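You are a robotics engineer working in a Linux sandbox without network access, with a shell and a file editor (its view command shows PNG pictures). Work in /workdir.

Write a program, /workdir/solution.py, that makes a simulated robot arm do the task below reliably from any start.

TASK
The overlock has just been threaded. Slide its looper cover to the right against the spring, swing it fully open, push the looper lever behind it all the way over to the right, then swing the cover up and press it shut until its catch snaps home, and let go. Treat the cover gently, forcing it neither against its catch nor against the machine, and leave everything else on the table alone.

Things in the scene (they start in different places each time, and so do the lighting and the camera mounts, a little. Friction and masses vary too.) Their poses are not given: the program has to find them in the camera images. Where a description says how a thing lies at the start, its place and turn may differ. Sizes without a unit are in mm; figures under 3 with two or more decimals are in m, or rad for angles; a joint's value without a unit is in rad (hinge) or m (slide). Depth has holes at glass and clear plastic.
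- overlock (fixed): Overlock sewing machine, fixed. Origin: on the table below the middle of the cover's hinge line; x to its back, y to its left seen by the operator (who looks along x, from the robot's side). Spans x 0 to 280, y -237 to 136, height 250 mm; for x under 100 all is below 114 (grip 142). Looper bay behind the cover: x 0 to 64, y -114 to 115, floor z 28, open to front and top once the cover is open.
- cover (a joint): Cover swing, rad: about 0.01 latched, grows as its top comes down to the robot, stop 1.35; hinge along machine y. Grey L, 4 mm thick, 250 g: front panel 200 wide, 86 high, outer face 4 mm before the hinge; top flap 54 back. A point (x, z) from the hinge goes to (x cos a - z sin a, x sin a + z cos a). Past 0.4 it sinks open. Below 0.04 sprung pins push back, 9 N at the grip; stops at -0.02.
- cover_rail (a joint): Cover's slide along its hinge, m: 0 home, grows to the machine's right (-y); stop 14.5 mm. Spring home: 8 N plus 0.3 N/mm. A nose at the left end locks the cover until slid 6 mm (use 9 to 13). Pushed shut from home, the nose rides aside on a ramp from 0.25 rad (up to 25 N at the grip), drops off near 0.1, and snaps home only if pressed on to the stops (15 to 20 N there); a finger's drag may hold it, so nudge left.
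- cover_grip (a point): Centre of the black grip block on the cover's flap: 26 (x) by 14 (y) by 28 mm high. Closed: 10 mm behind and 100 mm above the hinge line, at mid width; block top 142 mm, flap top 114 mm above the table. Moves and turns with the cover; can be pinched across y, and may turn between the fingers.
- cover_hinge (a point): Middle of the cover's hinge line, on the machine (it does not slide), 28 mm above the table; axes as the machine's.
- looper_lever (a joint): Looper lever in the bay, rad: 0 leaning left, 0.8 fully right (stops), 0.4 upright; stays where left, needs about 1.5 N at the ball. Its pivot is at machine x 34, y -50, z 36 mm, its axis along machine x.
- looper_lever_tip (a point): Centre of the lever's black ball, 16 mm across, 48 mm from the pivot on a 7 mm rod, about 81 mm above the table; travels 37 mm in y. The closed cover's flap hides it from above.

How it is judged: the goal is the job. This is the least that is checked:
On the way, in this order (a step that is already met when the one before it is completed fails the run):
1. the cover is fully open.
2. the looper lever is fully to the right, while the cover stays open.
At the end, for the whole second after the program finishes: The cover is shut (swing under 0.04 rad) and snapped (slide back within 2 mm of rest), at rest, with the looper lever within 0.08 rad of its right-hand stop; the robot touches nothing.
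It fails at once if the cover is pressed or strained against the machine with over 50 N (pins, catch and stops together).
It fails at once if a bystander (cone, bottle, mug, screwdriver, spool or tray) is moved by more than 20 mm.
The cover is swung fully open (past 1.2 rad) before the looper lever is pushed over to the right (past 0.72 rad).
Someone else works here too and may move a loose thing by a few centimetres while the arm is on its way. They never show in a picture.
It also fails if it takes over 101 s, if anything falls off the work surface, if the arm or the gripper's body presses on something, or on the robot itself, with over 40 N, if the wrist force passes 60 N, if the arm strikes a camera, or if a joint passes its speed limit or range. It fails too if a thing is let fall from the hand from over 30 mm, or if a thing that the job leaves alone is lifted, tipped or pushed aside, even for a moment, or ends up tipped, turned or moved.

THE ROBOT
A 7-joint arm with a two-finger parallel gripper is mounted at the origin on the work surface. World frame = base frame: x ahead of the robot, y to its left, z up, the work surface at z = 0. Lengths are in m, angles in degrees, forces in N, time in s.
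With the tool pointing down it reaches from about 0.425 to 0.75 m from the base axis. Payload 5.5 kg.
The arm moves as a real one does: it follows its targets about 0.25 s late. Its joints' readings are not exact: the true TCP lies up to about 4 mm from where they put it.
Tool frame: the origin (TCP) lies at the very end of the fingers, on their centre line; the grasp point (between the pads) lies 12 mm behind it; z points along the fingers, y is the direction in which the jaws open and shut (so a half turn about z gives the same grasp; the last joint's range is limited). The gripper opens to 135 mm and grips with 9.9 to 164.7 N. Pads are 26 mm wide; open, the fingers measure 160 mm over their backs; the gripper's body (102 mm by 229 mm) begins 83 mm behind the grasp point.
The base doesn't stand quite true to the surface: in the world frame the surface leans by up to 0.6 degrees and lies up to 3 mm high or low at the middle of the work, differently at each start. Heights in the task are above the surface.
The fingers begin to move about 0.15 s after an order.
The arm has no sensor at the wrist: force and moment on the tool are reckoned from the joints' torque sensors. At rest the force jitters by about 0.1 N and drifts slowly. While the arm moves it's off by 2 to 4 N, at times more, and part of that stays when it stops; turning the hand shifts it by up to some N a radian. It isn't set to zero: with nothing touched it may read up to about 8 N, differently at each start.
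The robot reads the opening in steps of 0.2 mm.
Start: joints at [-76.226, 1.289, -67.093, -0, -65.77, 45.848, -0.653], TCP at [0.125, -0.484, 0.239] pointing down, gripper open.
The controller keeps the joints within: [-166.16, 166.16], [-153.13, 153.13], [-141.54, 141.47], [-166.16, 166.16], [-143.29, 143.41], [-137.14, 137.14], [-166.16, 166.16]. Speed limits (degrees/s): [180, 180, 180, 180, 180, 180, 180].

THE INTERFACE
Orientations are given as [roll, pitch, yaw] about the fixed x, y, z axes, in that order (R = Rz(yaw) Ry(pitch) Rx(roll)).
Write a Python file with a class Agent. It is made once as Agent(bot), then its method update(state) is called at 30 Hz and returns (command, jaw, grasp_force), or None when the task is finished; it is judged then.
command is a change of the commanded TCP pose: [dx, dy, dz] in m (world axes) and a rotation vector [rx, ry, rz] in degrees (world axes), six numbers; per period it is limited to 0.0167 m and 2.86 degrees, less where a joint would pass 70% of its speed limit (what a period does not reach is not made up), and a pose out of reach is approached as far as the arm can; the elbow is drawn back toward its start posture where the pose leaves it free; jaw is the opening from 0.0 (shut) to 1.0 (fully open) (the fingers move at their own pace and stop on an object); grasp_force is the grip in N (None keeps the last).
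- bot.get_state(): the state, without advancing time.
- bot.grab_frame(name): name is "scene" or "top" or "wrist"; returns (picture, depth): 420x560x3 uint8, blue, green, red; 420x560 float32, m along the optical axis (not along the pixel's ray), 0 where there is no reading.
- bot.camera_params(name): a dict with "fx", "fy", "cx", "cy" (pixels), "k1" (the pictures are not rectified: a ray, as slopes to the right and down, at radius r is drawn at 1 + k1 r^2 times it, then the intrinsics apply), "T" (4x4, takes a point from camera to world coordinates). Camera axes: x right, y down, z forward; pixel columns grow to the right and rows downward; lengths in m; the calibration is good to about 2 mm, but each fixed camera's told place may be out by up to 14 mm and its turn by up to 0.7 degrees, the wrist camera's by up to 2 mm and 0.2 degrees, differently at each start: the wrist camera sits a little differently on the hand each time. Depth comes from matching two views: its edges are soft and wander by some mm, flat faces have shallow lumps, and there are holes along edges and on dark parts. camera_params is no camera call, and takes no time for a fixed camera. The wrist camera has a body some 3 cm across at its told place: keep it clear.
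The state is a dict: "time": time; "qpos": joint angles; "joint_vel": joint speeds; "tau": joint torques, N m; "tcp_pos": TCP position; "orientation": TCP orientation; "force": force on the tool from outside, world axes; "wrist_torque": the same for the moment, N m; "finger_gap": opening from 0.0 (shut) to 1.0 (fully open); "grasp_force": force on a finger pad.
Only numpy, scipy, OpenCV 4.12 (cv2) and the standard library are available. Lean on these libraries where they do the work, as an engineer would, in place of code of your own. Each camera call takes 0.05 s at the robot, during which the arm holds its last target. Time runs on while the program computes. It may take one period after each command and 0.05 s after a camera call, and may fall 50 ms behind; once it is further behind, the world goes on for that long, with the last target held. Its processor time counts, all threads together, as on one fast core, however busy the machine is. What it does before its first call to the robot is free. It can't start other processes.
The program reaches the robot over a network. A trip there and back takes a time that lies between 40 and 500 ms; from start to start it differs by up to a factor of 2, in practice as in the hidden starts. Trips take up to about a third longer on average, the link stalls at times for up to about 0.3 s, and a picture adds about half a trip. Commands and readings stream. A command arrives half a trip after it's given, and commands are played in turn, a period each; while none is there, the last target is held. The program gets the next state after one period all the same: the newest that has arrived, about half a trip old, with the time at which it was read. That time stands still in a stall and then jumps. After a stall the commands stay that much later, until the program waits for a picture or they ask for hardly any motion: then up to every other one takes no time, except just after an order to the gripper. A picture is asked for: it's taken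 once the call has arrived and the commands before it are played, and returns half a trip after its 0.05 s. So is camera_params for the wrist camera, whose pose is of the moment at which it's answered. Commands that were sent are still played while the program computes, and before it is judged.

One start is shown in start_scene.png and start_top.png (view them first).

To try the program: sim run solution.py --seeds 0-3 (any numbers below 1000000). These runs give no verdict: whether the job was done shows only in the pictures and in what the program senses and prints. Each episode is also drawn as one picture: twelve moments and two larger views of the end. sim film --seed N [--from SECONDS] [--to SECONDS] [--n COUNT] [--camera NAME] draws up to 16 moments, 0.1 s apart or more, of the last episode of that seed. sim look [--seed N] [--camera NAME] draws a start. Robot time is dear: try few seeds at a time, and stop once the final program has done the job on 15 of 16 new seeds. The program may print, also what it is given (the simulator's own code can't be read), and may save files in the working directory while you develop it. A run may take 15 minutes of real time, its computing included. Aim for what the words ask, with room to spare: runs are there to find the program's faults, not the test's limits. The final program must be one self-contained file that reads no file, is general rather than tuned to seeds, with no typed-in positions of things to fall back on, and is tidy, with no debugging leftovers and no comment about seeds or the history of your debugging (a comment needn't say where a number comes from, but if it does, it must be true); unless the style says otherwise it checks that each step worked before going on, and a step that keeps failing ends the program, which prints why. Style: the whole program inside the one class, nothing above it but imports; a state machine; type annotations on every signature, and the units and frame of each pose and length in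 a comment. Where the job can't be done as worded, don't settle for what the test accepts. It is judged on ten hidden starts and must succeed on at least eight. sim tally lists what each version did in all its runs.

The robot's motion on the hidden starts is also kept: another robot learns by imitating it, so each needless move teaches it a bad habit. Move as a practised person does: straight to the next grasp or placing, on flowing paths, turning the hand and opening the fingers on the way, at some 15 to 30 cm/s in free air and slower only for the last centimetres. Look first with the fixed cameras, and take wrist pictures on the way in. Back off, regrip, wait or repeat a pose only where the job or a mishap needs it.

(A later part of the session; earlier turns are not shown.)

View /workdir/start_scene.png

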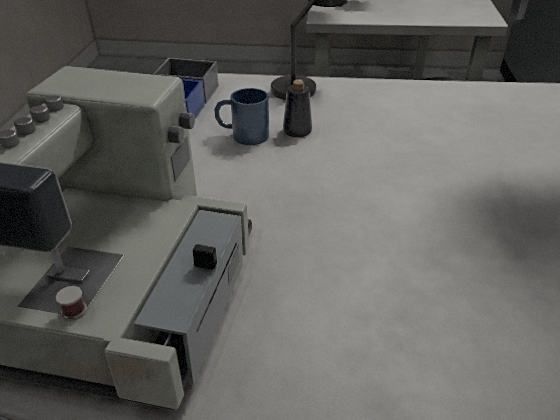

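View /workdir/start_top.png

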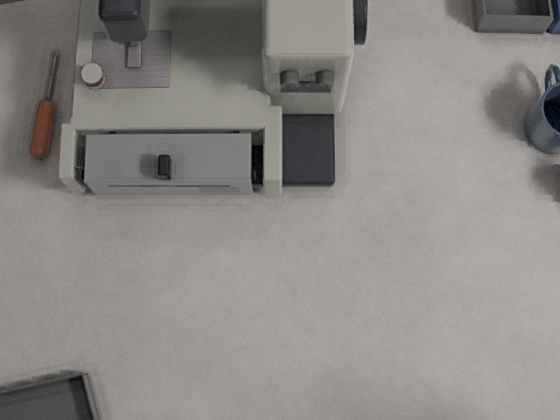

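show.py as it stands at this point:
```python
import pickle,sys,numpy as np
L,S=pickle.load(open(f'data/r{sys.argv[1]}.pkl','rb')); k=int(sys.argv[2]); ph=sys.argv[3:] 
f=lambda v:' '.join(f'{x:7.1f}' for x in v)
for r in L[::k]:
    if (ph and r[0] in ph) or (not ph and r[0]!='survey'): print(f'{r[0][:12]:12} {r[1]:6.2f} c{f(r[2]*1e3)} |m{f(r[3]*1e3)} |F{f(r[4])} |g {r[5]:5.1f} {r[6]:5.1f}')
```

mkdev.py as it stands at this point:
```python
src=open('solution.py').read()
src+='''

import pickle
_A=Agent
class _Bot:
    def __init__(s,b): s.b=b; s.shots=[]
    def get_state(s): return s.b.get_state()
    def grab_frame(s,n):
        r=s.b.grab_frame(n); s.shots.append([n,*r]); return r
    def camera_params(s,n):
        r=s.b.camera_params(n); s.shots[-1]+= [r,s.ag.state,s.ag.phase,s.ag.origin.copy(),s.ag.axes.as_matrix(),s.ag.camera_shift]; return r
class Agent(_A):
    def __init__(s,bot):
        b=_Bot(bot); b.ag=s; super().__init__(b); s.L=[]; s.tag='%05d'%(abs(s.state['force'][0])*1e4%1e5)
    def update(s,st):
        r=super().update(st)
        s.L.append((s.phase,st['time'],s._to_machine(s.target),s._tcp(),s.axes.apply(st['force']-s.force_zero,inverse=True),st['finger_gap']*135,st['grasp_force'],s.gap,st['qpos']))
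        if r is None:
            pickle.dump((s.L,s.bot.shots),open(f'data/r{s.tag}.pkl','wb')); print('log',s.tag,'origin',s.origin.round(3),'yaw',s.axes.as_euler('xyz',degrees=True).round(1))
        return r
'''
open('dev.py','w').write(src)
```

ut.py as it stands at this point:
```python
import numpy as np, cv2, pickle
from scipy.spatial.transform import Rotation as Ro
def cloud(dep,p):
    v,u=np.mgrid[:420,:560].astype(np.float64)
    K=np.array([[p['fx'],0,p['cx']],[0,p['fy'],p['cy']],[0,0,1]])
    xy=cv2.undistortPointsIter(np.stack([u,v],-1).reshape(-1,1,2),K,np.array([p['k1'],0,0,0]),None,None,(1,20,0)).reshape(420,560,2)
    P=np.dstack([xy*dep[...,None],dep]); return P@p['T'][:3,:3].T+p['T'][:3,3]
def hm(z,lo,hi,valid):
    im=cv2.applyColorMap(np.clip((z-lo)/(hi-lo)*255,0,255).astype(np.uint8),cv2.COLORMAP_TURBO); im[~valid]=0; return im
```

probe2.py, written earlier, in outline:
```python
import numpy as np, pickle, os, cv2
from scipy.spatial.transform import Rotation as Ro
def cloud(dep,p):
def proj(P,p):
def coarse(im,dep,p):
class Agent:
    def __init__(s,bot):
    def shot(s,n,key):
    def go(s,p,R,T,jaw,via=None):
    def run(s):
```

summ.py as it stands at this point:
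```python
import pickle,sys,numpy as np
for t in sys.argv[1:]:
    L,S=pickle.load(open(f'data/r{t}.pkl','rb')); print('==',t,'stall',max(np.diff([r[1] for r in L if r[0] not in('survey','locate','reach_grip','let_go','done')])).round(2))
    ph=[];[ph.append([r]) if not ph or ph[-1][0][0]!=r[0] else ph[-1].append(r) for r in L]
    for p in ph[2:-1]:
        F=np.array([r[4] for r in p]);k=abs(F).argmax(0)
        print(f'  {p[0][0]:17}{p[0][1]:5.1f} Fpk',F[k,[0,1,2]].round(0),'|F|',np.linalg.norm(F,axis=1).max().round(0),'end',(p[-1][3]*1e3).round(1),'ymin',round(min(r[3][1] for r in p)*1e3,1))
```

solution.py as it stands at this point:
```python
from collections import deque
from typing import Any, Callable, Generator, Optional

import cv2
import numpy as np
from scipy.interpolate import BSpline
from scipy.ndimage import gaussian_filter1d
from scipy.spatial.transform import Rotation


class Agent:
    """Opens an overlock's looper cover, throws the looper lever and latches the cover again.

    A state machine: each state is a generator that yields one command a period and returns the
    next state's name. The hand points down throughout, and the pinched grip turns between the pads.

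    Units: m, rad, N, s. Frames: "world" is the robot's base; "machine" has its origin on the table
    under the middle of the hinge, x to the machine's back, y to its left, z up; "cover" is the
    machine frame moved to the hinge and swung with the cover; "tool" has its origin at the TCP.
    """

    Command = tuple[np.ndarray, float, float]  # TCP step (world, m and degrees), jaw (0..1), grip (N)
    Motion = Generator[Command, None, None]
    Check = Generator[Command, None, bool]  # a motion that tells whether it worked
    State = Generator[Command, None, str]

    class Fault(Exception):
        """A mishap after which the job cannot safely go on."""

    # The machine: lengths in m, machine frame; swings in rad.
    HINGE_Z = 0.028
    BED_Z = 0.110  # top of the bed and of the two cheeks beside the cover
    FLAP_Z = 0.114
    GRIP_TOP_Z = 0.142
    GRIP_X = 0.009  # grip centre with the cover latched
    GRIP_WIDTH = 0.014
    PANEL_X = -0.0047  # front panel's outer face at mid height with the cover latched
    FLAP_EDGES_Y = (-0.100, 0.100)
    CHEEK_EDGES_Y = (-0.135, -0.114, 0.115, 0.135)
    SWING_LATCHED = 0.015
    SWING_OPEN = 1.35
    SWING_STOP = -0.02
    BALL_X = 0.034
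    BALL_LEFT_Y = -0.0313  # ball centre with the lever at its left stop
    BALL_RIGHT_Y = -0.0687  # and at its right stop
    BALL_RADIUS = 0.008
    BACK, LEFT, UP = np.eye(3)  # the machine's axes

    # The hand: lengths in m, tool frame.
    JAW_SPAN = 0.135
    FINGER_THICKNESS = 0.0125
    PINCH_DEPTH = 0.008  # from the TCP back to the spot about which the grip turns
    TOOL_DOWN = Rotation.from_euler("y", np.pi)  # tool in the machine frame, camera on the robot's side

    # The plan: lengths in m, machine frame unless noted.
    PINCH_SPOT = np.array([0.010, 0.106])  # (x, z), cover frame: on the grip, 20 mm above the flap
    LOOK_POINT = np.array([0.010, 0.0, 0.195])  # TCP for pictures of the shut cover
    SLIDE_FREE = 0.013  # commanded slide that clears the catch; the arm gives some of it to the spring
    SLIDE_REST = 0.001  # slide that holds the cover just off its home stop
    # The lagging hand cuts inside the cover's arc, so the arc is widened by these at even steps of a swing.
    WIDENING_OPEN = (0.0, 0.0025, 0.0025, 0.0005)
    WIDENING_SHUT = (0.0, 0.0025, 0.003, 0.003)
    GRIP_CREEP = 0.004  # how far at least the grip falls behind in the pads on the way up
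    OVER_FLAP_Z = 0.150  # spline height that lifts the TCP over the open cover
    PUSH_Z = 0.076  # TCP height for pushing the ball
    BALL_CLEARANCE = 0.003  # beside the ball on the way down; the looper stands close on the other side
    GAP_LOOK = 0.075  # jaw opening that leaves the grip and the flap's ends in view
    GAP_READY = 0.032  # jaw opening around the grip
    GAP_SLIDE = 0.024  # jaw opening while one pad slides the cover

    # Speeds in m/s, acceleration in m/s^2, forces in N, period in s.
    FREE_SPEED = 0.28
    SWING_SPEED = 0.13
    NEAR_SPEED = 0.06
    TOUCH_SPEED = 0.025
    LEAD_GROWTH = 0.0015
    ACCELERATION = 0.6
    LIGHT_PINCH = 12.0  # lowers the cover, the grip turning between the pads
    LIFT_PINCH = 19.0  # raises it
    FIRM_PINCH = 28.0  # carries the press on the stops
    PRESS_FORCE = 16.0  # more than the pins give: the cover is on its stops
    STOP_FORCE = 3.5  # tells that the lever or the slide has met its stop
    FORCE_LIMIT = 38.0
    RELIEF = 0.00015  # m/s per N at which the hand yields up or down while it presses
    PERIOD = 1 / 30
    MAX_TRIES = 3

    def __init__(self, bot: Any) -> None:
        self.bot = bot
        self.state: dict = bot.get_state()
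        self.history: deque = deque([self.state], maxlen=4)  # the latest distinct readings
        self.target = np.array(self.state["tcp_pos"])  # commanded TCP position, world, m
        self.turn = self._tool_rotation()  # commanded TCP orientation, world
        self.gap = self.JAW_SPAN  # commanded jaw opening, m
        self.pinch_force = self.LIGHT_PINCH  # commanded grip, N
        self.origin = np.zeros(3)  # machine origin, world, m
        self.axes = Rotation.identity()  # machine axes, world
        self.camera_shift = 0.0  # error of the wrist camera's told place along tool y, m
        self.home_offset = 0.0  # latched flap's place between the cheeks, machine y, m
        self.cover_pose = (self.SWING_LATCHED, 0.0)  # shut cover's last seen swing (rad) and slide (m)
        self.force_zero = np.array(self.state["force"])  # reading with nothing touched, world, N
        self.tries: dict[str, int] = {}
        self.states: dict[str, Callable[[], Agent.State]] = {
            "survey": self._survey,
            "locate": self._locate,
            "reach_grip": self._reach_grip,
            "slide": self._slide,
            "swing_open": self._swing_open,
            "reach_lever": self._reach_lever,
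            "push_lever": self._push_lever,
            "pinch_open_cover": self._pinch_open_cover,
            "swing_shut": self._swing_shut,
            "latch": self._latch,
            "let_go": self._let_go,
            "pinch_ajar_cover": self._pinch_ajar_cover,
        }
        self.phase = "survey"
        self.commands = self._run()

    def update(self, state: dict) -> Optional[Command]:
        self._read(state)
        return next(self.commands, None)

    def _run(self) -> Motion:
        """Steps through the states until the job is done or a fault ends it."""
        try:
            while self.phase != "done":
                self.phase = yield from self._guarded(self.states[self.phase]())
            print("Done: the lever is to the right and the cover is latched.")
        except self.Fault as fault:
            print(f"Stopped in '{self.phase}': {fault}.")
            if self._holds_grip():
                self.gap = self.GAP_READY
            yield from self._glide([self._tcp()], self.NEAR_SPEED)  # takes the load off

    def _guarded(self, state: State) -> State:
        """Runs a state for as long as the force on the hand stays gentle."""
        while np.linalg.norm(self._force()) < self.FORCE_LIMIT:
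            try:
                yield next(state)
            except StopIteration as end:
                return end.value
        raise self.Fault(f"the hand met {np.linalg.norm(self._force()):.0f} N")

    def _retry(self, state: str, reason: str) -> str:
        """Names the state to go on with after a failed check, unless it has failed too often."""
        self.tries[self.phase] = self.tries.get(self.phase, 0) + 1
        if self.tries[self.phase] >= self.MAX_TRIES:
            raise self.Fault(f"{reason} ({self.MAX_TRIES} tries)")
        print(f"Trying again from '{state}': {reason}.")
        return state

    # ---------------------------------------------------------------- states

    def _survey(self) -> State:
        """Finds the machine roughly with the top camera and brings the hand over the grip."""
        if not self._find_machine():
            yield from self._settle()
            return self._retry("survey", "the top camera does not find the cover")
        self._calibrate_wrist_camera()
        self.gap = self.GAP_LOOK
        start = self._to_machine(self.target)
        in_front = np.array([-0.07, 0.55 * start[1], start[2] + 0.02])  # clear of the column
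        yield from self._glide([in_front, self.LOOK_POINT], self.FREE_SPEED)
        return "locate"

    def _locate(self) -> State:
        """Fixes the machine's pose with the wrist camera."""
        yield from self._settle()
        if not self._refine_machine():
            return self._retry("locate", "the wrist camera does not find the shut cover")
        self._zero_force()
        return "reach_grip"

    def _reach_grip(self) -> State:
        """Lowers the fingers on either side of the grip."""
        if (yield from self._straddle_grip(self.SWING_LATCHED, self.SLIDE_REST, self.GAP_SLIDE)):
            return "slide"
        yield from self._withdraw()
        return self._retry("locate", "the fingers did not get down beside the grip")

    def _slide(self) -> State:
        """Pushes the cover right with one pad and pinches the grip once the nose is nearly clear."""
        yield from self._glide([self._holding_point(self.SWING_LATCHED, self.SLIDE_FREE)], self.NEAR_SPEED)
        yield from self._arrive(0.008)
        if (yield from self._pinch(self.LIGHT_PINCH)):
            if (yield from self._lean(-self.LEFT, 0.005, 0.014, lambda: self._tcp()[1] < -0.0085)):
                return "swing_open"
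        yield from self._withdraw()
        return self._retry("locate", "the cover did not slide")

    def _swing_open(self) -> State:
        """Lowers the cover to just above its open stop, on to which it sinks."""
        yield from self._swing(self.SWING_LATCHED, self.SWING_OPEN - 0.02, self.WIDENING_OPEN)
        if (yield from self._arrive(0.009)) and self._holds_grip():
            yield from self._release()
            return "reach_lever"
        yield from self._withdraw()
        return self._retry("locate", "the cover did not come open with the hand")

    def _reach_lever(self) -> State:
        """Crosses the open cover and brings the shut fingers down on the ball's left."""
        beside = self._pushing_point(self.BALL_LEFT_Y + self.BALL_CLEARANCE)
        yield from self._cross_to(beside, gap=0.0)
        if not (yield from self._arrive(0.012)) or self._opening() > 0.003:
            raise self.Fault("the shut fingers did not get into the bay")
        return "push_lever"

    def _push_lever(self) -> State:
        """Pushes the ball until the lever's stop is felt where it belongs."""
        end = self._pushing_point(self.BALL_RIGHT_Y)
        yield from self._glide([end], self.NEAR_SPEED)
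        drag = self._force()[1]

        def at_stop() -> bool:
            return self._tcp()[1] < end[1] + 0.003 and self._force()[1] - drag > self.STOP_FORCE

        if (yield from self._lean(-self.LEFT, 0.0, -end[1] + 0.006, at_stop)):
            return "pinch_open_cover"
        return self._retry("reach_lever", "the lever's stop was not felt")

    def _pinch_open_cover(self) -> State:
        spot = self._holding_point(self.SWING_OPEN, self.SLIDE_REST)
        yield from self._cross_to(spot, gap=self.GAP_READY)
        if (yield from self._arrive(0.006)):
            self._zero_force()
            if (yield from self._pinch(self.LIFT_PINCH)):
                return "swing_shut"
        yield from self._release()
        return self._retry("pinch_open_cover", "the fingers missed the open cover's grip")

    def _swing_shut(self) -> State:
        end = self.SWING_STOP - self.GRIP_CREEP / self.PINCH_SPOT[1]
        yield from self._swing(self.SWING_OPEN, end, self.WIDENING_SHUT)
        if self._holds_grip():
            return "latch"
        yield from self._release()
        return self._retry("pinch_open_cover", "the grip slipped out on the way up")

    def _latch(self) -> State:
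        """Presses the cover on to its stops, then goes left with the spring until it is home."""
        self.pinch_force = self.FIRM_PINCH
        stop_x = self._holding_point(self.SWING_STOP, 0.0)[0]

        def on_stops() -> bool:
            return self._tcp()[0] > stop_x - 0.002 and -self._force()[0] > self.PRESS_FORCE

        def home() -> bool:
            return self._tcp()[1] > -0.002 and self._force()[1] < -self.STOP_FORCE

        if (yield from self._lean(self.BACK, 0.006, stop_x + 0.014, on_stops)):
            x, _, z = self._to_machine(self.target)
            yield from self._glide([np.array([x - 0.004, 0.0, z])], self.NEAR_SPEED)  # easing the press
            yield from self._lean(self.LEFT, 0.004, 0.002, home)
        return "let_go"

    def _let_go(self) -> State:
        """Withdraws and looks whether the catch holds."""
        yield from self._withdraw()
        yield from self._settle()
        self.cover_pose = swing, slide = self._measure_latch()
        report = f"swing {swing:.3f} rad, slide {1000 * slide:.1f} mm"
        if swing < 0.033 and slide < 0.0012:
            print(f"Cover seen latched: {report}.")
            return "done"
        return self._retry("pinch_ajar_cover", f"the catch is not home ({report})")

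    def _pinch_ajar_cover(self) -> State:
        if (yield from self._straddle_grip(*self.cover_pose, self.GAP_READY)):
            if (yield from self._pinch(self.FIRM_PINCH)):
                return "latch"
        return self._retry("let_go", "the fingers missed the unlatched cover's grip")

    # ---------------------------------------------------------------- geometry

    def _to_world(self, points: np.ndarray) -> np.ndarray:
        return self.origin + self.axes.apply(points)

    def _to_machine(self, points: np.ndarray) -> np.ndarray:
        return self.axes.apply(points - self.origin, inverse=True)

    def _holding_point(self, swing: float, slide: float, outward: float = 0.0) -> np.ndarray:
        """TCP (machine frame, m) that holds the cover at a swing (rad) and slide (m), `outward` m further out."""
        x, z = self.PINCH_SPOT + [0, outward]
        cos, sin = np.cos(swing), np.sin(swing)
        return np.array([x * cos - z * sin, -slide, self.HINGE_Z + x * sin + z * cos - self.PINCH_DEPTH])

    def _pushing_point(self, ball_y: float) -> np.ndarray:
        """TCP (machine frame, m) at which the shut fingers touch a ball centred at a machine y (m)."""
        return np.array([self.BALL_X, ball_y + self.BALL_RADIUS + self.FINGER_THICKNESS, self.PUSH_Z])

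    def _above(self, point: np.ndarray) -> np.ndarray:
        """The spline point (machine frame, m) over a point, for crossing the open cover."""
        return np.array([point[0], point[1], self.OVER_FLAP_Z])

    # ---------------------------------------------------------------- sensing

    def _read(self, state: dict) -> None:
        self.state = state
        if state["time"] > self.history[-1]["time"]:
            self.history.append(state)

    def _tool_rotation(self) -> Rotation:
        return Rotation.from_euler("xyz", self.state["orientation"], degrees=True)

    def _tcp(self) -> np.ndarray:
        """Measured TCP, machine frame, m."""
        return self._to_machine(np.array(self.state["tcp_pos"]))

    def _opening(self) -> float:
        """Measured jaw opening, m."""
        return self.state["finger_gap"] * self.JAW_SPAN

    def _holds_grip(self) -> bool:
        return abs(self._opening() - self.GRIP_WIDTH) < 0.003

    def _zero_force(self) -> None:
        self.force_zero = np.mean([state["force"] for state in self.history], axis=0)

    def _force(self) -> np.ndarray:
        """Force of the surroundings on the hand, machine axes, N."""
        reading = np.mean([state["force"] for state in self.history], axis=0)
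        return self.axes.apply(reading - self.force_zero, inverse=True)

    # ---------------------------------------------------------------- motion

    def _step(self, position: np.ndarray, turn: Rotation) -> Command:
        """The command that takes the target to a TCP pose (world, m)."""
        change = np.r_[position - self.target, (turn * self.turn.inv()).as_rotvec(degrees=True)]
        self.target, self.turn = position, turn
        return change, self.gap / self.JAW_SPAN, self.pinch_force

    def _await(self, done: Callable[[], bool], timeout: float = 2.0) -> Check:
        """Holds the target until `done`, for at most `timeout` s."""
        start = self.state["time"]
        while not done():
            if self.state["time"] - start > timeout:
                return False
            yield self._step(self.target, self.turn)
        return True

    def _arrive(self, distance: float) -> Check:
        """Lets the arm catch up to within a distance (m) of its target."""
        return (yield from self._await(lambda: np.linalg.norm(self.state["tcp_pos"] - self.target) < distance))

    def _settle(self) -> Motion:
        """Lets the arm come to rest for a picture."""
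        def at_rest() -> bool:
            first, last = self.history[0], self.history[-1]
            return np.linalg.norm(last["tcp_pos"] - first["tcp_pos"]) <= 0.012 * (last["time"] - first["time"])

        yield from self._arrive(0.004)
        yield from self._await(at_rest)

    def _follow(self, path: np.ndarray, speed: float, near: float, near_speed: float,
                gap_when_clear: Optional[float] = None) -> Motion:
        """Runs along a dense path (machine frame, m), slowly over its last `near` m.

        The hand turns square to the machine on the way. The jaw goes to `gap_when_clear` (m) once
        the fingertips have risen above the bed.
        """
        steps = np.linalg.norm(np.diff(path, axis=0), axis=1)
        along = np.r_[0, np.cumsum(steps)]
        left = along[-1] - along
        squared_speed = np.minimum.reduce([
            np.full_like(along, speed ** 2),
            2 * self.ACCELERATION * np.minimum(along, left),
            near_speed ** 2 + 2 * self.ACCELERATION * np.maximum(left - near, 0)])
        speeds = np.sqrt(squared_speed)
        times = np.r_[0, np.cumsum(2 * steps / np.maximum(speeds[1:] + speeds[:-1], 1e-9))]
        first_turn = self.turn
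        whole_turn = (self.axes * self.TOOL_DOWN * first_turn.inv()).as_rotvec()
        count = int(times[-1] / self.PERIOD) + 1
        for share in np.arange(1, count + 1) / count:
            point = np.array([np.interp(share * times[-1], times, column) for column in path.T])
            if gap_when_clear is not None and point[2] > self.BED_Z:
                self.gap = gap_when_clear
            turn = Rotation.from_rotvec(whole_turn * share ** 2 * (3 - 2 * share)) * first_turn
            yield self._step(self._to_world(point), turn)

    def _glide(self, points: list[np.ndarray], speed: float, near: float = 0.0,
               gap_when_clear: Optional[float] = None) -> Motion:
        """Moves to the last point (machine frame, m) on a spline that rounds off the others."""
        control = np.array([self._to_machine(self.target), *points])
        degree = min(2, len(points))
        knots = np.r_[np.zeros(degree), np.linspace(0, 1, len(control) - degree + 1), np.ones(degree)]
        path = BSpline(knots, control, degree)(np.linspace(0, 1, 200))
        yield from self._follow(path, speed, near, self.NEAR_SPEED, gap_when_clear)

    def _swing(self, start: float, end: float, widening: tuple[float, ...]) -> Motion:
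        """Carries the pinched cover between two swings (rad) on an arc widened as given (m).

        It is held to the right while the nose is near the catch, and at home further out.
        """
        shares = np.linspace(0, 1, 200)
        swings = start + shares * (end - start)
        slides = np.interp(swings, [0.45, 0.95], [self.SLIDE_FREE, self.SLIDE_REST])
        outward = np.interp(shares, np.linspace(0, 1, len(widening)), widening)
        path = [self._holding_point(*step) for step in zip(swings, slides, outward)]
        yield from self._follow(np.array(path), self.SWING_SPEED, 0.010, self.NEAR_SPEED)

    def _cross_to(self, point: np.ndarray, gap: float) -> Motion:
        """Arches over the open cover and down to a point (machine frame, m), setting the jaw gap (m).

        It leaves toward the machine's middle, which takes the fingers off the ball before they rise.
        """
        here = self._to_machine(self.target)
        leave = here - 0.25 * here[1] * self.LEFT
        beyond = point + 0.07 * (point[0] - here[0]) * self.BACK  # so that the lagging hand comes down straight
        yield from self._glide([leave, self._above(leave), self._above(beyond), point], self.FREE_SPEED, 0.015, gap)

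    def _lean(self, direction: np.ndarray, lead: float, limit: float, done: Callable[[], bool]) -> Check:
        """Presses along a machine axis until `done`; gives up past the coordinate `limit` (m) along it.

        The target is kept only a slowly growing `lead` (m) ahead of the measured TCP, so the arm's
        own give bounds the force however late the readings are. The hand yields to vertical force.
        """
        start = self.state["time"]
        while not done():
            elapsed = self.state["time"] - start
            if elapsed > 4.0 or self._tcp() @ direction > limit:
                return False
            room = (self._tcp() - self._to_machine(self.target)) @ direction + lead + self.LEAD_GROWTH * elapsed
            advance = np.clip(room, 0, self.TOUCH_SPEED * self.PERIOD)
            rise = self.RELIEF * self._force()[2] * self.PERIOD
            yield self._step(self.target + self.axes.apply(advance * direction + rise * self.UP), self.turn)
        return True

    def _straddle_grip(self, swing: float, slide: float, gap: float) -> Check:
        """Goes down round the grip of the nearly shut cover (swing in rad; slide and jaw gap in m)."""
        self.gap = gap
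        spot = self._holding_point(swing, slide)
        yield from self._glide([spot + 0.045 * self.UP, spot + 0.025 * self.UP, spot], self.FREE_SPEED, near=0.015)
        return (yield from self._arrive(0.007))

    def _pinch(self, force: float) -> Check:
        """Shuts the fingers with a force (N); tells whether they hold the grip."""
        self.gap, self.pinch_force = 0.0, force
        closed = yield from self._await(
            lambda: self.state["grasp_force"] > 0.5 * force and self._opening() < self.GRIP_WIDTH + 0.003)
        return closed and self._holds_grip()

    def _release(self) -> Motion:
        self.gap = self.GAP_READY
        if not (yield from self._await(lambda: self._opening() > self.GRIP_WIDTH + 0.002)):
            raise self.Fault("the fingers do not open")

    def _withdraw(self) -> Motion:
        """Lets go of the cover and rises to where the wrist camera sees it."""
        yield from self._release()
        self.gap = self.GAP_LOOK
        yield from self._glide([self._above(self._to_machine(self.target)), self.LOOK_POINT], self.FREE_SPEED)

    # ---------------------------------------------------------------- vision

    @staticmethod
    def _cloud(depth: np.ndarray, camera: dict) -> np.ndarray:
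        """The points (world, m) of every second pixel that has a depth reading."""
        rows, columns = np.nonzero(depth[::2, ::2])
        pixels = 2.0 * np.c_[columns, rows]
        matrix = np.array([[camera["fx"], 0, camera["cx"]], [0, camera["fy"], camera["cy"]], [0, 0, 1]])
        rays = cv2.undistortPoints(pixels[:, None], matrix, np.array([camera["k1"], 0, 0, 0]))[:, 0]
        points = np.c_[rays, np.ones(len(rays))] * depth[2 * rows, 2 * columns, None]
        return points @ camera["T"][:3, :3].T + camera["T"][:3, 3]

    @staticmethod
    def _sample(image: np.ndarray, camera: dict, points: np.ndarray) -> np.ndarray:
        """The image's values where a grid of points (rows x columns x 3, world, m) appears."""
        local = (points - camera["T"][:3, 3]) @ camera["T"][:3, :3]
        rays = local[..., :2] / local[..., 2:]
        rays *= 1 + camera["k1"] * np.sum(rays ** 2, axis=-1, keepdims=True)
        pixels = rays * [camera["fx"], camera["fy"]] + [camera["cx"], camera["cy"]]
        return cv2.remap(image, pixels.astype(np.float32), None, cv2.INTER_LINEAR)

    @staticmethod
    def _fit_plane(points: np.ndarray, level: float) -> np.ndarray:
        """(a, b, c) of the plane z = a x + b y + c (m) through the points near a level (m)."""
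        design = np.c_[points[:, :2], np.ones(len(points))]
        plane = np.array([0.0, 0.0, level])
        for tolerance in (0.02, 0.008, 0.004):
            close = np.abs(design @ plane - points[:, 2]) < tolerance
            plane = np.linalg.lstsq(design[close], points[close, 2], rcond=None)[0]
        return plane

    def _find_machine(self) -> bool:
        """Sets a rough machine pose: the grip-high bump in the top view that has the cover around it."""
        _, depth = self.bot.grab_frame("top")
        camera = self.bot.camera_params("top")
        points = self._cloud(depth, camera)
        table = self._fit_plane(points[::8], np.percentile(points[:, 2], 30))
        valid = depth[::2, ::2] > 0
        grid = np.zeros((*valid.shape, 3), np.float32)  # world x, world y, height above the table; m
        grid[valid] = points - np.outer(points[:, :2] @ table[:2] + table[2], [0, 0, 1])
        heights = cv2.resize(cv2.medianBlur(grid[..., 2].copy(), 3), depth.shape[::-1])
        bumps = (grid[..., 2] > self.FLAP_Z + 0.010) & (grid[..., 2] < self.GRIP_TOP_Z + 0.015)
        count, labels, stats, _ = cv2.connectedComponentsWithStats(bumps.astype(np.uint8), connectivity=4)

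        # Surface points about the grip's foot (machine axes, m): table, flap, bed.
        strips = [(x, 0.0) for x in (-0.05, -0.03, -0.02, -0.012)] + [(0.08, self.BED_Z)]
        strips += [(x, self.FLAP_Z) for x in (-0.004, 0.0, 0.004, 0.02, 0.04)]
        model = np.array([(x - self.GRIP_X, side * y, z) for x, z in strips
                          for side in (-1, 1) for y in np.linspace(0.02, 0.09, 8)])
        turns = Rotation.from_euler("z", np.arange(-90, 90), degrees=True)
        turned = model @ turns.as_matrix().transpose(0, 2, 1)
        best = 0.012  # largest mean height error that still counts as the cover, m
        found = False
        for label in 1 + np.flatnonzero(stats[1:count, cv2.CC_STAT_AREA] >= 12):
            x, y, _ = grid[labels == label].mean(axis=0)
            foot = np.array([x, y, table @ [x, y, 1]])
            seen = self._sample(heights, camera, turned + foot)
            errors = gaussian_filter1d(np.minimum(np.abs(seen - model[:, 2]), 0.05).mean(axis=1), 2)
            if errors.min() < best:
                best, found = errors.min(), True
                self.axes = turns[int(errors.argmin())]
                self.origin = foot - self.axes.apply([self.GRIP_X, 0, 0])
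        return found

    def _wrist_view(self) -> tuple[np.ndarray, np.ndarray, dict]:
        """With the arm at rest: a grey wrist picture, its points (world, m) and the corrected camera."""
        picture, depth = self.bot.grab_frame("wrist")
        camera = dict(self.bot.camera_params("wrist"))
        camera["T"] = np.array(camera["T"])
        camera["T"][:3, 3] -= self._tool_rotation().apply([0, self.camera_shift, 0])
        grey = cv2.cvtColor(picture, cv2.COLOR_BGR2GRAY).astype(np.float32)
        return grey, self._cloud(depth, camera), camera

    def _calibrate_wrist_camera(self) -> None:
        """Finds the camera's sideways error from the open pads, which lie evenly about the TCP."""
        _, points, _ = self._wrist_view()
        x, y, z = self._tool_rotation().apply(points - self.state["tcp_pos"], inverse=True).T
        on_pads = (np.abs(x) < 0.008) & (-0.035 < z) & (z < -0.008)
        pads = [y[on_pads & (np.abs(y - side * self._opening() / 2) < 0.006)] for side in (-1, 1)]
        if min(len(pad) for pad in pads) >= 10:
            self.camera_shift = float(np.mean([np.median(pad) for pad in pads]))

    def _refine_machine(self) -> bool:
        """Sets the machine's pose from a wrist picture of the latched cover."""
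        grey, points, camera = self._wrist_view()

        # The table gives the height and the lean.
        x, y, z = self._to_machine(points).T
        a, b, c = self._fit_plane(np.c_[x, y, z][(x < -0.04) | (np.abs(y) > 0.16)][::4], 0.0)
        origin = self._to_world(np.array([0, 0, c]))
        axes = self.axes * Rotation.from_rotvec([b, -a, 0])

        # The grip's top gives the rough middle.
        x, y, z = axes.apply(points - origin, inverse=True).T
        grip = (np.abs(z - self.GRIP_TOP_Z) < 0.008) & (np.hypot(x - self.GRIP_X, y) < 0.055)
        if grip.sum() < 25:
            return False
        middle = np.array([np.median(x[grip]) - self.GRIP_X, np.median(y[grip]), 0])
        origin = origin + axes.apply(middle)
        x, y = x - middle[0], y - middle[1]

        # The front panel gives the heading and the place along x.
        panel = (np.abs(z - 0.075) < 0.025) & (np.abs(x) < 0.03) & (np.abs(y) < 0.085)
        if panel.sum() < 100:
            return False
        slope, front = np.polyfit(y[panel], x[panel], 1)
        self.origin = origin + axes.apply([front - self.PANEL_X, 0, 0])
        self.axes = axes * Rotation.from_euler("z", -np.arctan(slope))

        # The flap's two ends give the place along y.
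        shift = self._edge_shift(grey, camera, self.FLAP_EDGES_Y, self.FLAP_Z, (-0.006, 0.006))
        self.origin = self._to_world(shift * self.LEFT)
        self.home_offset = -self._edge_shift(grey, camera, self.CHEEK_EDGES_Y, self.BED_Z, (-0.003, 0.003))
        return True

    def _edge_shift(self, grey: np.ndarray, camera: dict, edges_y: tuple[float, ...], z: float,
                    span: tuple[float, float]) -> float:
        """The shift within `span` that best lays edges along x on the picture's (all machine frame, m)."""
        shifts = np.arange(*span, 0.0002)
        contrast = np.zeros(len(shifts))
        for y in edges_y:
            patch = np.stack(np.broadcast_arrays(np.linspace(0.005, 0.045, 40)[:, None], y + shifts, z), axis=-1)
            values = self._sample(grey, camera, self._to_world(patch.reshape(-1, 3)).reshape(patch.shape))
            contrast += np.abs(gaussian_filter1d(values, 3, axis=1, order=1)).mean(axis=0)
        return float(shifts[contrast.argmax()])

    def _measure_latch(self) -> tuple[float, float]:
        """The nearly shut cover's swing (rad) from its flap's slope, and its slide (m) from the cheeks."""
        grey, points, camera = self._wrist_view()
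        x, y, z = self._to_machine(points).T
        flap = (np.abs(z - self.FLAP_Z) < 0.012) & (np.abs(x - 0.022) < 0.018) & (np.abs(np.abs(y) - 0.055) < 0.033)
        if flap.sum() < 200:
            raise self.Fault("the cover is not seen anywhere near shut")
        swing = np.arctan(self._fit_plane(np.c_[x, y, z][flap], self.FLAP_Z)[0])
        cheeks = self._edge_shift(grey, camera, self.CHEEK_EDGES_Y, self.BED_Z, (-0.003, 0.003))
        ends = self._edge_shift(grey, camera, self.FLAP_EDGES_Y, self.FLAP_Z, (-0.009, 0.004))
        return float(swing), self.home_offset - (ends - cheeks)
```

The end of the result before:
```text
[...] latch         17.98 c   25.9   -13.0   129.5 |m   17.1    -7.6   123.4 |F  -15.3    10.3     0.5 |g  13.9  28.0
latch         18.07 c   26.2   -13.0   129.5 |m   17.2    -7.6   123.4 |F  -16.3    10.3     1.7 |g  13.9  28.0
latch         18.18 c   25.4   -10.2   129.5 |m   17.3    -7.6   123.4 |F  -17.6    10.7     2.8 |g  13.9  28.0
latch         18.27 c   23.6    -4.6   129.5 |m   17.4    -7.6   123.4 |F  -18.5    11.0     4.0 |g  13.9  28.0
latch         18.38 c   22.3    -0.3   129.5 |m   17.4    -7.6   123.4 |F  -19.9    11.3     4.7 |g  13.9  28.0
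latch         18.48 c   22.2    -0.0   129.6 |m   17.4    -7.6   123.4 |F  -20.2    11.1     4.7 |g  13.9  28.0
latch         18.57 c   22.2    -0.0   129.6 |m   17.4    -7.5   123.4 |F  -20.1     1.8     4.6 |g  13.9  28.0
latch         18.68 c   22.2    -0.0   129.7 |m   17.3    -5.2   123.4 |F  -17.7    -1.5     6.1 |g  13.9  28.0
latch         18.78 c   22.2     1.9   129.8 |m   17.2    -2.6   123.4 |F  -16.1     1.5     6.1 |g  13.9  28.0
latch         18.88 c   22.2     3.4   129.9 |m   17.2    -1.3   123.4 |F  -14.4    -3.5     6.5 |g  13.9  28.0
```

```bash
cd /workdir; python3 show.py 49156 2 slide swing_open; python3 show.py 49156 3 latch let_go | head -34
```

```text
slide          5.48 c    8.4    -2.1   126.1 |m    8.3    -0.0   130.8 |F    0.5     0.1     0.2 |g  24.0   0.0
slide          5.53 c    8.4    -5.2   126.1 |m    8.3    -0.5   129.5 |F    0.1    -0.4     0.3 |g  24.0   0.0
slide          5.61 c    8.4    -8.8   126.1 |m    8.4    -0.8   128.4 |F   -0.3     0.3    -0.3 |g  24.0   0.0
slide          5.67 c    8.4   -11.9   126.1 |m    8.4    -0.8   127.7 |F   -0.3     0.2     0.2 |g  24.0   0.0
slide          5.74 c    8.4   -13.0   126.1 |m    8.5    -0.8   127.4 |F   -0.0     1.2     0.3 |g  24.0   0.0
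slide          5.82 c    8.4   -13.0   126.1 |m    8.5    -2.1   127.1 |F   -0.2     0.5     0.4 |g  24.0   0.0
slide          5.88 c    8.4   -13.0   126.1 |m    8.5    -4.3   127.0 |F   -0.4     0.3     0.7 |g  24.0   0.0
slide          5.93 c    8.4   -13.0   126.1 |m    8.5    -5.9   126.9 |F   -1.3    10.8     3.0 |g  24.0   5.4
slide          6.01 c    8.4   -13.0   126.1 |m    8.3    -7.8   126.9 |F   -5.1    11.3     5.2 |g  24.1   5.5
slide          6.08 c    8.4   -13.0   126.1 |m    8.3    -9.1   126.9 |F   -6.2    11.7     6.1 |g  24.1   6.0
slide          6.13 c    8.4   -13.0   126.1 |m    8.2    -9.8   126.9 |F   -6.8    12.3     6.3 |g  24.1   6.1
slide          6.21 c    8.4   -13.0   126.1 |m    8.2   -10.4   126.9 |F   -6.1    13.0     7.2 |g  21.9   6.5
swing_open     6.28 c    7.9   -13.0   126.2 |m    8.2   -10.7   126.9 |F   -6.4     9.9     8.3 |g  14.0  11.7
swing_open     6.35 c    5.5   -13.0   126.5 |m    8.2   -10.9   126.9 |F   -6.5    12.8     8.2 |g  14.0  12.0
swing_open     6.42 c    0.3   -13.0   126.9 |m    8.2   -11.0   126.9 |F   -6.6    12.8     8.3 |g  14.0  12.0
swing_open     6.48 c   -7.5   -13.0   127.0 |m    8.2   -11.0   126.9 |F   -6.6    13.1     8.0 |g  14.0  12.0
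swing_open     6.53 c  -16.0   -13.0   126.6 |m    8.2   -11.0   126.8 |F   -5.9    13.0    11.6 |g  14.0  12.0
swing_open     6.62 c  -24.5   -13.0   125.4 |m    7.4   -11.1   125.9 |F   -3.1    12.1    23.1 |g  14.0  12.1
swing_open     6.68 c  -32.9   -13.0   123.6 |m    6.3   -11.3   125.0 |F    0.3    11.4    21.5 |g  14.0  12.1
swing_open     6.74 c  -41.0   -12.3   121.0 |m    5.1   -11.5   125.0 |F    5.1    11.2    17.4 |g  14.0  12.1
swing_open     6.82 c  -48.6   -10.5   117.5 |m   -0.7   -11.6   124.7 |F    4.5    12.3    14.2 |g  14.0  12.0
swing_open     6.88 c  -56.0    -8.6   113.5 |m   -8.2   -11.6   123.9 |F    3.2    11.0    11.1 |g  14.0  12.0
swing_open     6.94 c  -63.0    -6.8   108.9 |m  -15.2   -11.6   122.8 |F    1.9    11.3     8.9 |g  14.0  12.0
swing_open     7.02 c  -69.6    -5.0   103.8 |m  -24.2   -11.3   120.8 |F    1.2    11.9     7.0 |g  14.0  12.0
swing_open     7.08 c  -75.9    -3.1    98.2 |m  -31.2   -11.1   118.7 |F    1.2    10.1     6.3 |g  14.0  12.0
swing_open     7.15 c  -81.5    -1.3    92.0 |m  -40.0   -10.8   115.4 |F    1.2    10.0     4.4 |g  14.0  12.0
swing_open     7.22 c  -86.6    -1.0    85.2 |m  -47.6   -10.5   111.8 |F    1.6     9.2     4.2 |g  14.0  12.0
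swing_open     7.27 c  -91.2    -1.0    77.9 |m  -53.1    -9.8   108.8 |F    1.5     9.6     4.4 |g  14.0  12.0
swing_open     7.34 c  -95.0    -1.0    70.7 |m  -60.9    -8.3   103.6 |F    0.2    10.5     3.4 |g  14.0  12.0
swing_open     7.41 c  -97.4    -1.0    65.4 |m  -67.5    -6.8    98.5 |F   -0.8     8.8     3.4 |g  14.0  12.0
swing_open     7.47 c  -98.8    -1.0    61.6 |m  -72.9    -5.7    93.5 |F   -0.1     8.5     3.4 |g  14.0  12.0
swing_open     7.54 c -100.2    -1.0    57.9 |m  -79.4    -4.8    86.4 |F   -0.8     8.8     3.9 |g  14.0  12.0
swing_open     7.61 c -100.9    -1.0    55.6 |m  -84.5    -4.2    79.8 |F   -0.7     9.0     2.9 |g  14.0  12.0
swing_open     7.68 c -101.0    -1.0    55.1 |m  -89.1    -3.9    72.9 |F   -1.7     8.0     2.6 |g  14.0  12.0
swing_open     7.75 c -101.0    -1.0    55.1 |m  -92.2    -3.7    67.5 |F    0.1     9.7     1.9 |g  14.0  12.0
swing_open     7.81 c -101.0    -1.0    55.1 |m  -94.4    -3.6    63.3 |F    1.4     8.6     1.3 |g  14.0  12.0
swing_open     7.88 c -101.0    -1.0    55.1 |m  -96.2    -3.5    59.3 |F    3.0     8.9    -0.3 |g  14.0  12.0
swing_open     7.94 c -101.0    -1.0    55.1 |m  -97.5    -3.5    56.5 |F    3.8     9.2    -0.4 |g  14.0  12.0
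swing_open     8.01 c -101.0    -1.0    55.1 |m  -98.2    -3.4    54.7 |F    6.0     9.4    -1.0 |g  14.0  12.0
swing_open     8.08 c -101.0    -1.0    55.1 |m  -98.7    -3.4    53.5 |F    6.8     9.1    -1.7 |g  14.0  12.0
latch         15.25 c   16.3   -13.0   128.3 |m   -8.1    -7.9   126.0 |F   -3.6     9.8     3.5 |g  13.9  19.0
latch         15.34 c   16.3   -13.0   128.3 |m    0.6    -8.1   126.4 |F   -3.5    10.3     4.5 |g  13.9  19.0
latch         15.44 c   16.3   -13.0   128.4 |m    7.4    -8.3   126.4 |F   -3.7    10.7     5.0 |g  13.9  28.0
latch         15.54 c   17.6   -13.0   128.5 |m   11.2    -8.4   126.1 |F   -9.5     9.9     8.9 |g  13.9  28.0
latch         15.65 c   18.3   -13.0   128.6 |m   11.7    -8.4   126.0 |F   -9.8    10.9     9.4 |g  13.9  28.0
latch         15.74 c   19.3   -13.0   128.7 |m   12.5    -8.4   126.0 |F  -10.6    11.9     8.3 |g  13.9  28.0
latch         15.85 c   20.3   -13.0   128.8 |m   13.4    -8.5   125.9 |F  -11.7    12.1     8.1 |g  13.9  28.0
latch         15.95 c   21.1   -13.0   129.0 |m   14.1    -8.5   125.8 |F  -11.6    12.5     6.5 |g  13.9  28.0
latch         15.98 c   21.4   -13.0   129.1 |m   14.3    -8.5   125.8 |F  -12.3    12.8     6.0 |g  13.9  28.0
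latch         16.15 c   22.7   -13.0   129.1 |m   15.4    -8.5   125.7 |F  -13.5    12.7     5.1 |g  13.9  28.0
latch         16.24 c   23.3   -13.0   129.2 |m   15.8    -8.5   125.7 |F  -14.3    12.7     3.7 |g  13.9  28.0
latch         16.35 c   24.0   -13.0   129.3 |m   16.3    -8.5   125.6 |F  -14.5    10.5     3.0 |g  13.9  28.0
latch         16.45 c   24.7   -13.0   129.3 |m   16.9    -8.4   125.5 |F  -14.3     8.6     2.9 |g  13.9  28.0
latch         16.55 c   25.3   -13.0   129.4 |m   17.4    -8.4   125.5 |F  -14.1     9.5     1.9 |g  13.9  28.0
latch         16.65 c   26.0   -13.0   129.4 |m   17.9    -8.5   125.4 |F  -14.2    10.0     1.1 |g  13.9  28.0
latch         16.75 c   26.4   -13.0   129.4 |m   18.1    -8.5   125.4 |F  -15.7     9.7     2.3 |g  13.9  28.0
latch         16.85 c   26.4   -12.7   129.4 |m   18.2    -8.5   125.4 |F  -17.3     9.4     2.9 |g  13.9  28.0
latch         16.94 c   25.1    -8.4   129.4 |m   18.3    -8.5   125.4 |F  -19.2     9.2     3.7 |g  13.9  28.0
latch         17.04 c   23.4    -2.8   129.4 |m   18.4    -8.5   125.3 |F  -20.4     9.5     4.3 |g  13.9  28.0
latch         17.13 c   22.5     0.0   129.4 |m   18.4    -8.5   125.3 |F  -21.0     9.6     4.8 |g  13.9  28.0
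latch         17.24 c   22.5     0.0   129.5 |m   18.4    -8.4   125.3 |F  -20.9     3.6     3.9 |g  13.9  28.0
latch         17.33 c   22.5    -0.0   129.6 |m   18.4    -6.8   125.4 |F  -20.8    -4.3     4.6 |g  13.9  28.0
latch         17.44 c   22.5     0.5   129.6 |m   18.4    -3.9   125.3 |F  -23.6    -4.3     5.9 |g  13.9  28.0
latch         17.54 c   22.5     2.4   129.7 |m   18.4    -2.1   125.3 |F  -24.6    -5.1     5.8 |g  13.9  28.0
let_go        17.65 c   22.5     2.4   129.7 |m   18.4    -1.1   125.3 |F  -24.7    -5.9     6.1 |g  13.9  28.0
let_go        17.75 c   22.5     2.4   129.7 |m   18.4    -0.3   125.3 |F  -24.5   -12.3     5.1 |g  13.9  28.0
let_go        17.84 c   22.5     2.4   129.7 |m   18.4    -0.0   125.4 |F  -24.3   -16.3     5.7 |g  13.9  28.0
let_go        17.94 c   22.5     2.4   132.4 |m   21.0     1.6   125.5 |F   -1.3    -0.5    -1.5 |g  25.9   0.0
let_go        18.04 c   21.8     2.3   140.6 |m   21.3     2.4   126.4 |F   -0.2    -1.5    -0.4 |g  31.2   0.0
let_go        18.15 c   19.8     1.9   154.0 |m   21.6     2.7   127.7 |F    0.1    -1.1    -0.8 |g  32.1   0.0
let_go        18.23 c   16.1     1.2   171.3 |m   21.9     2.7   128.6 |F   -1.0    -1.1    -2.5 |g  43.0   0.0
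let_go        18.34 c   12.8     0.5   184.5 |m   25.3     2.7   134.8 |F    1.8    -1.6    -1.8 |g  63.6   0.0
let_go        18.45 c   10.7     0.1   192.4 |m   23.2     2.7   146.9 |F   -0.5    -0.0    -1.5 |g  73.9   0.0
let_go        18.55 c   10.0    -0.0   195.0 |m   19.8     2.7   160.8 |F   -1.6    -1.3    -0.6 |g  74.8   0.0
```

```bash
cd /workdir; cat > edit4.py <<'E'
s=open('solution.py').read()
def rep(a,b):
    global s
    assert s.count(a)==1,a; s=s.replace(a,b)
rep("LEAD_GROWTH = 0.0015","LEAD_GROWTH = 0.003")
rep("self._lean(-self.LEFT, 0.005, 0.014,","self._lean(-self.LEFT, 0.0045, 0.014,")
rep("self._lean(-self.LEFT, 0.0, -end","self._lean(-self.LEFT, -0.0015, -end")
rep("self._lean(self.BACK, 0.006,","self._lean(self.BACK, 0.005,")
rep('''            x, _, z = self._to_machine(self.target)
            yield from self._glide([np.array([x - 0.004, 0.0, z])], self.NEAR_SPEED)  # easing the press
            yield from self._lean(self.LEFT, 0.004, 0.002, home)
''','''            eased = self._to_machine(self.target) - 0.005 * self.BACK  # the arm is still wound up by the press
            yield from self._glide([eased, eased * [1, 0, 1]], self.NEAR_SPEED)
            yield from self._lean(self.LEFT, 0.001, 0.002, home)
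''')
open('solution.py','w').write(s)
E
python3 edit4.py; python3 mkdev.py; cp dev.py inj.py; cat >> inj.py <<'E'
_B=Agent
class Agent(_B):
    once=True; once2=True
    def _pinch_open_cover(s):
        here=s._to_machine(s.target); leave=here-0.25*here[1]*s.LEFT
        if here[0]>0:
            yield from s._glide([leave,s._above(leave),np.array([0.03,-0.025,0.15])],s.FREE_SPEED)
            yield from s._settle(); s._wrist_view()
        return (yield from super()._pinch_open_cover())
    def _latch(s):
        if s.once:
            s.once=False
            yield from s._await(lambda:s._tcp()[0]>0.004)
            yield from s._glide([s._to_machine(s.target)-[0.008,0,0]],s.NEAR_SPEED); yield from s._await(lambda:False,0.6)
            return 'let_go'
        return (yield from super()._latch())
E
sim run inj.py --seeds 5-6 | tee out.txt; T=$(grep -oP 'log \K\d+' out.txt); python3 summ.py $T; cat > ball.py <<'E'
from ut import *
from probe2 import proj
import sys
rows=[]
for t in sys.argv[1:]:
    L,S=pickle.load(open(f'data/r{t}.pkl','rb')); s=[s for s in S if s[5]=='pinch_open_cover'][0]; o,R=s[6],s[7]
    p=dict(s[3]);p['T']=p['T'].copy();p['T'][:3,3]-=R[:,1]*s[8]
    Q=((cloud(s[2],p)-o)@R)[s[2]>0]; f=Q[(Q[:,0]<-.015)&(Q[:,0]>-.06)&(abs(Q[:,1])<.08)&(Q[:,2]<.055)&(Q[:,2]>.02)]
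    print('cover swing',np.pi/2+np.arctan(np.polyfit(f[:,0],f[:,2],1)[0]))
    im=cv2.resize(s[1],None,fx=5,fy=5,interpolation=cv2.INTER_CUBIC)
    for a,c in((.8,(0,255,0)),(.72,(0,0,255))):
        P=o+R@[.034,-.05-.048*np.sin(a-.4),.036+.048*np.cos(a-.4)]; uv=proj(P,p); r=p['fx']*.008/((P-p['T'][:3,3])@p['T'][:3,2])
        cv2.circle(im,tuple(((uv+.5)*5).astype(int)),int(r*5),c,1)
    u,v=(uv*5).astype(int); rows.append(im[v-250:v+250,u-300:u+400])
cv2.imwrite('a.png',np.hstack(rows))
E
python3 ball.py $T
```

View /workdir/a.png

```text
seed 5: ran (28.39 s)
  peaks (forces smoothed over 0.04 s; joint_speed as a share of its limit): {'wrist_N': 28.32, 'joint_speed': 0.24}
  printed:
    Trying again from 'pinch_ajar_cover': the catch is not home (swing 0.048 rad, slide 5.2 mm).
    Cover seen latched: swing 0.020 rad, slide -0.0 mm.
    Done: the lever is to the right and the cover is latched.
    log 01915 origin [ 0.557 -0.011  0.001] yaw [0.5 0.1 3.1]
seed 6: ran (30.76 s)
  peaks (forces smoothed over 0.04 s; joint_speed as a share of its limit): {'wrist_N': 24.79, 'joint_speed': 0.24}
  printed:
    Trying again from 'pinch_ajar_cover': the catch is not home (swing 0.039 rad, slide 4.0 mm).
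    Cover seen latched: swing 0.020 rad, slide -0.0 mm.
    Done: the lever is to the right and the cover is latched.
    log 10930 origin [ 0.572 -0.105  0.006] yaw [0.  0.3 9.8]
seed 5 drawn, picture: /workdir/pics/film_20_5.png
seed 6 drawn, picture: /workdir/pics/film_20_6.png
2 run
== 01915 stall 1.57
  reach_grip         4.0 Fpk [2. 2. 2.] |F| 3.0 end [  8.2  -1.4 133.2] ymin -1.4
  slide              5.4 Fpk [-6. 14.  4.] |F| 16.0 end [  8.1  -9.4 127.5] ymin -9.4
  swing_open         6.2 Fpk [-6. 15. 13.] |F| 20.0 end [-99.8  -1.5  56.3] ymin -10.9
  reach_lever        8.2 Fpk [-2.  3. -3.] |F| 3.0 end [35.  -7.7 89.6] ymin -7.8
  push_lever         9.9 Fpk [3. 7. 4.] |F| 8.0 end [ 34.6 -49.2  76.6] ymin -49.2
  pinch_open_cover  11.7 Fpk [  4.  13. -11.] |F| 15.0 end [-101.    -1.2   54.1] ymin -49.5
  swing_shut        15.4 Fpk [-9. 11. 10.] |F| 17.0 end [-24.9  -8.4 121.7] ymin -8.4
  latch             16.9 Fpk [-8. 13. 13.] |F| 17.0 end [ 11.2 -11.4 124.6] ymin -11.6
  let_go            18.0 Fpk [ 3. 11.  6.] |F| 12.0 end [ 10.4  -0.2 196.7] ymin -11.5
  pinch_ajar_cover  19.5 Fpk [ 2. -2.  2.] |F| 3.0 end [  4.8  -5.7 127.3] ymin -5.7
  latch             21.3 Fpk [-23.  16.   9.] |F| 28.0 end [ 12.1  -1.1 126.8] ymin -6.3
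  let_go            25.2 Fpk [-18.  -9.   4.] |F| 19.0 end [ 1.030e+01 -1.000e-01  1.944e+02] ymin -1.0
== 10930 stall 1.8
  reach_grip         4.0 Fpk [-1. -2.  3.] |F| 3.0 end [  8.8  -1.2 133.4] ymin -2.4
  slide              5.6 Fpk [-9. 13.  7.] |F| 17.0 end [  7.7  -9.6 123.3] ymin -9.6
  swing_open         6.6 Fpk [-9. 14.  8.] |F| 17.0 end [-99.3  -0.2  54.9] ymin -11.4
  reach_lever        8.6 Fpk [-2. -3.  3.] |F| 4.0 end [34.4 -9.  90.2] ymin -10.6
  push_lever        10.4 Fpk [-2.  7.  5.] |F| 7.0 end [ 33.7 -49.2  76.6] ymin -49.2
  pinch_open_cover  12.4 Fpk [ 3. 12. -5.] |F| 12.0 end [-100.9   -1.    54. ] ymin -49.4
  swing_shut        16.7 Fpk [ -7.  12. -11.] |F| 15.0 end [-37.7 -12.6 118.3] ymin -12.6
  latch             18.1 Fpk [-7. 13. 13.] |F| 17.0 end [ 10.6 -13.3 124.5] ymin -14.5
  let_go            19.4 Fpk [ 4. 12.  8.] |F| 14.0 end [ 10.   -0.7 194.2] ymin -13.5
  pinch_ajar_cover  21.2 Fpk [ 2. -2. -2.] |F| 3.0 end [  5.8  -4.4 127.2] ymin -4.4
  latch             23.1 Fpk [-24.  13.  11.] |F| 25.0 end [ 13.1  -0.8 126.6] ymin -5.9
  let_go            27.3 Fpk [-17. -10.  -3.] |F| 20.0 end [ 10.3  -0.2 194.1] ymin -0.8
cover swing 1.352649938302602
cover swing 1.3509483103887894
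```

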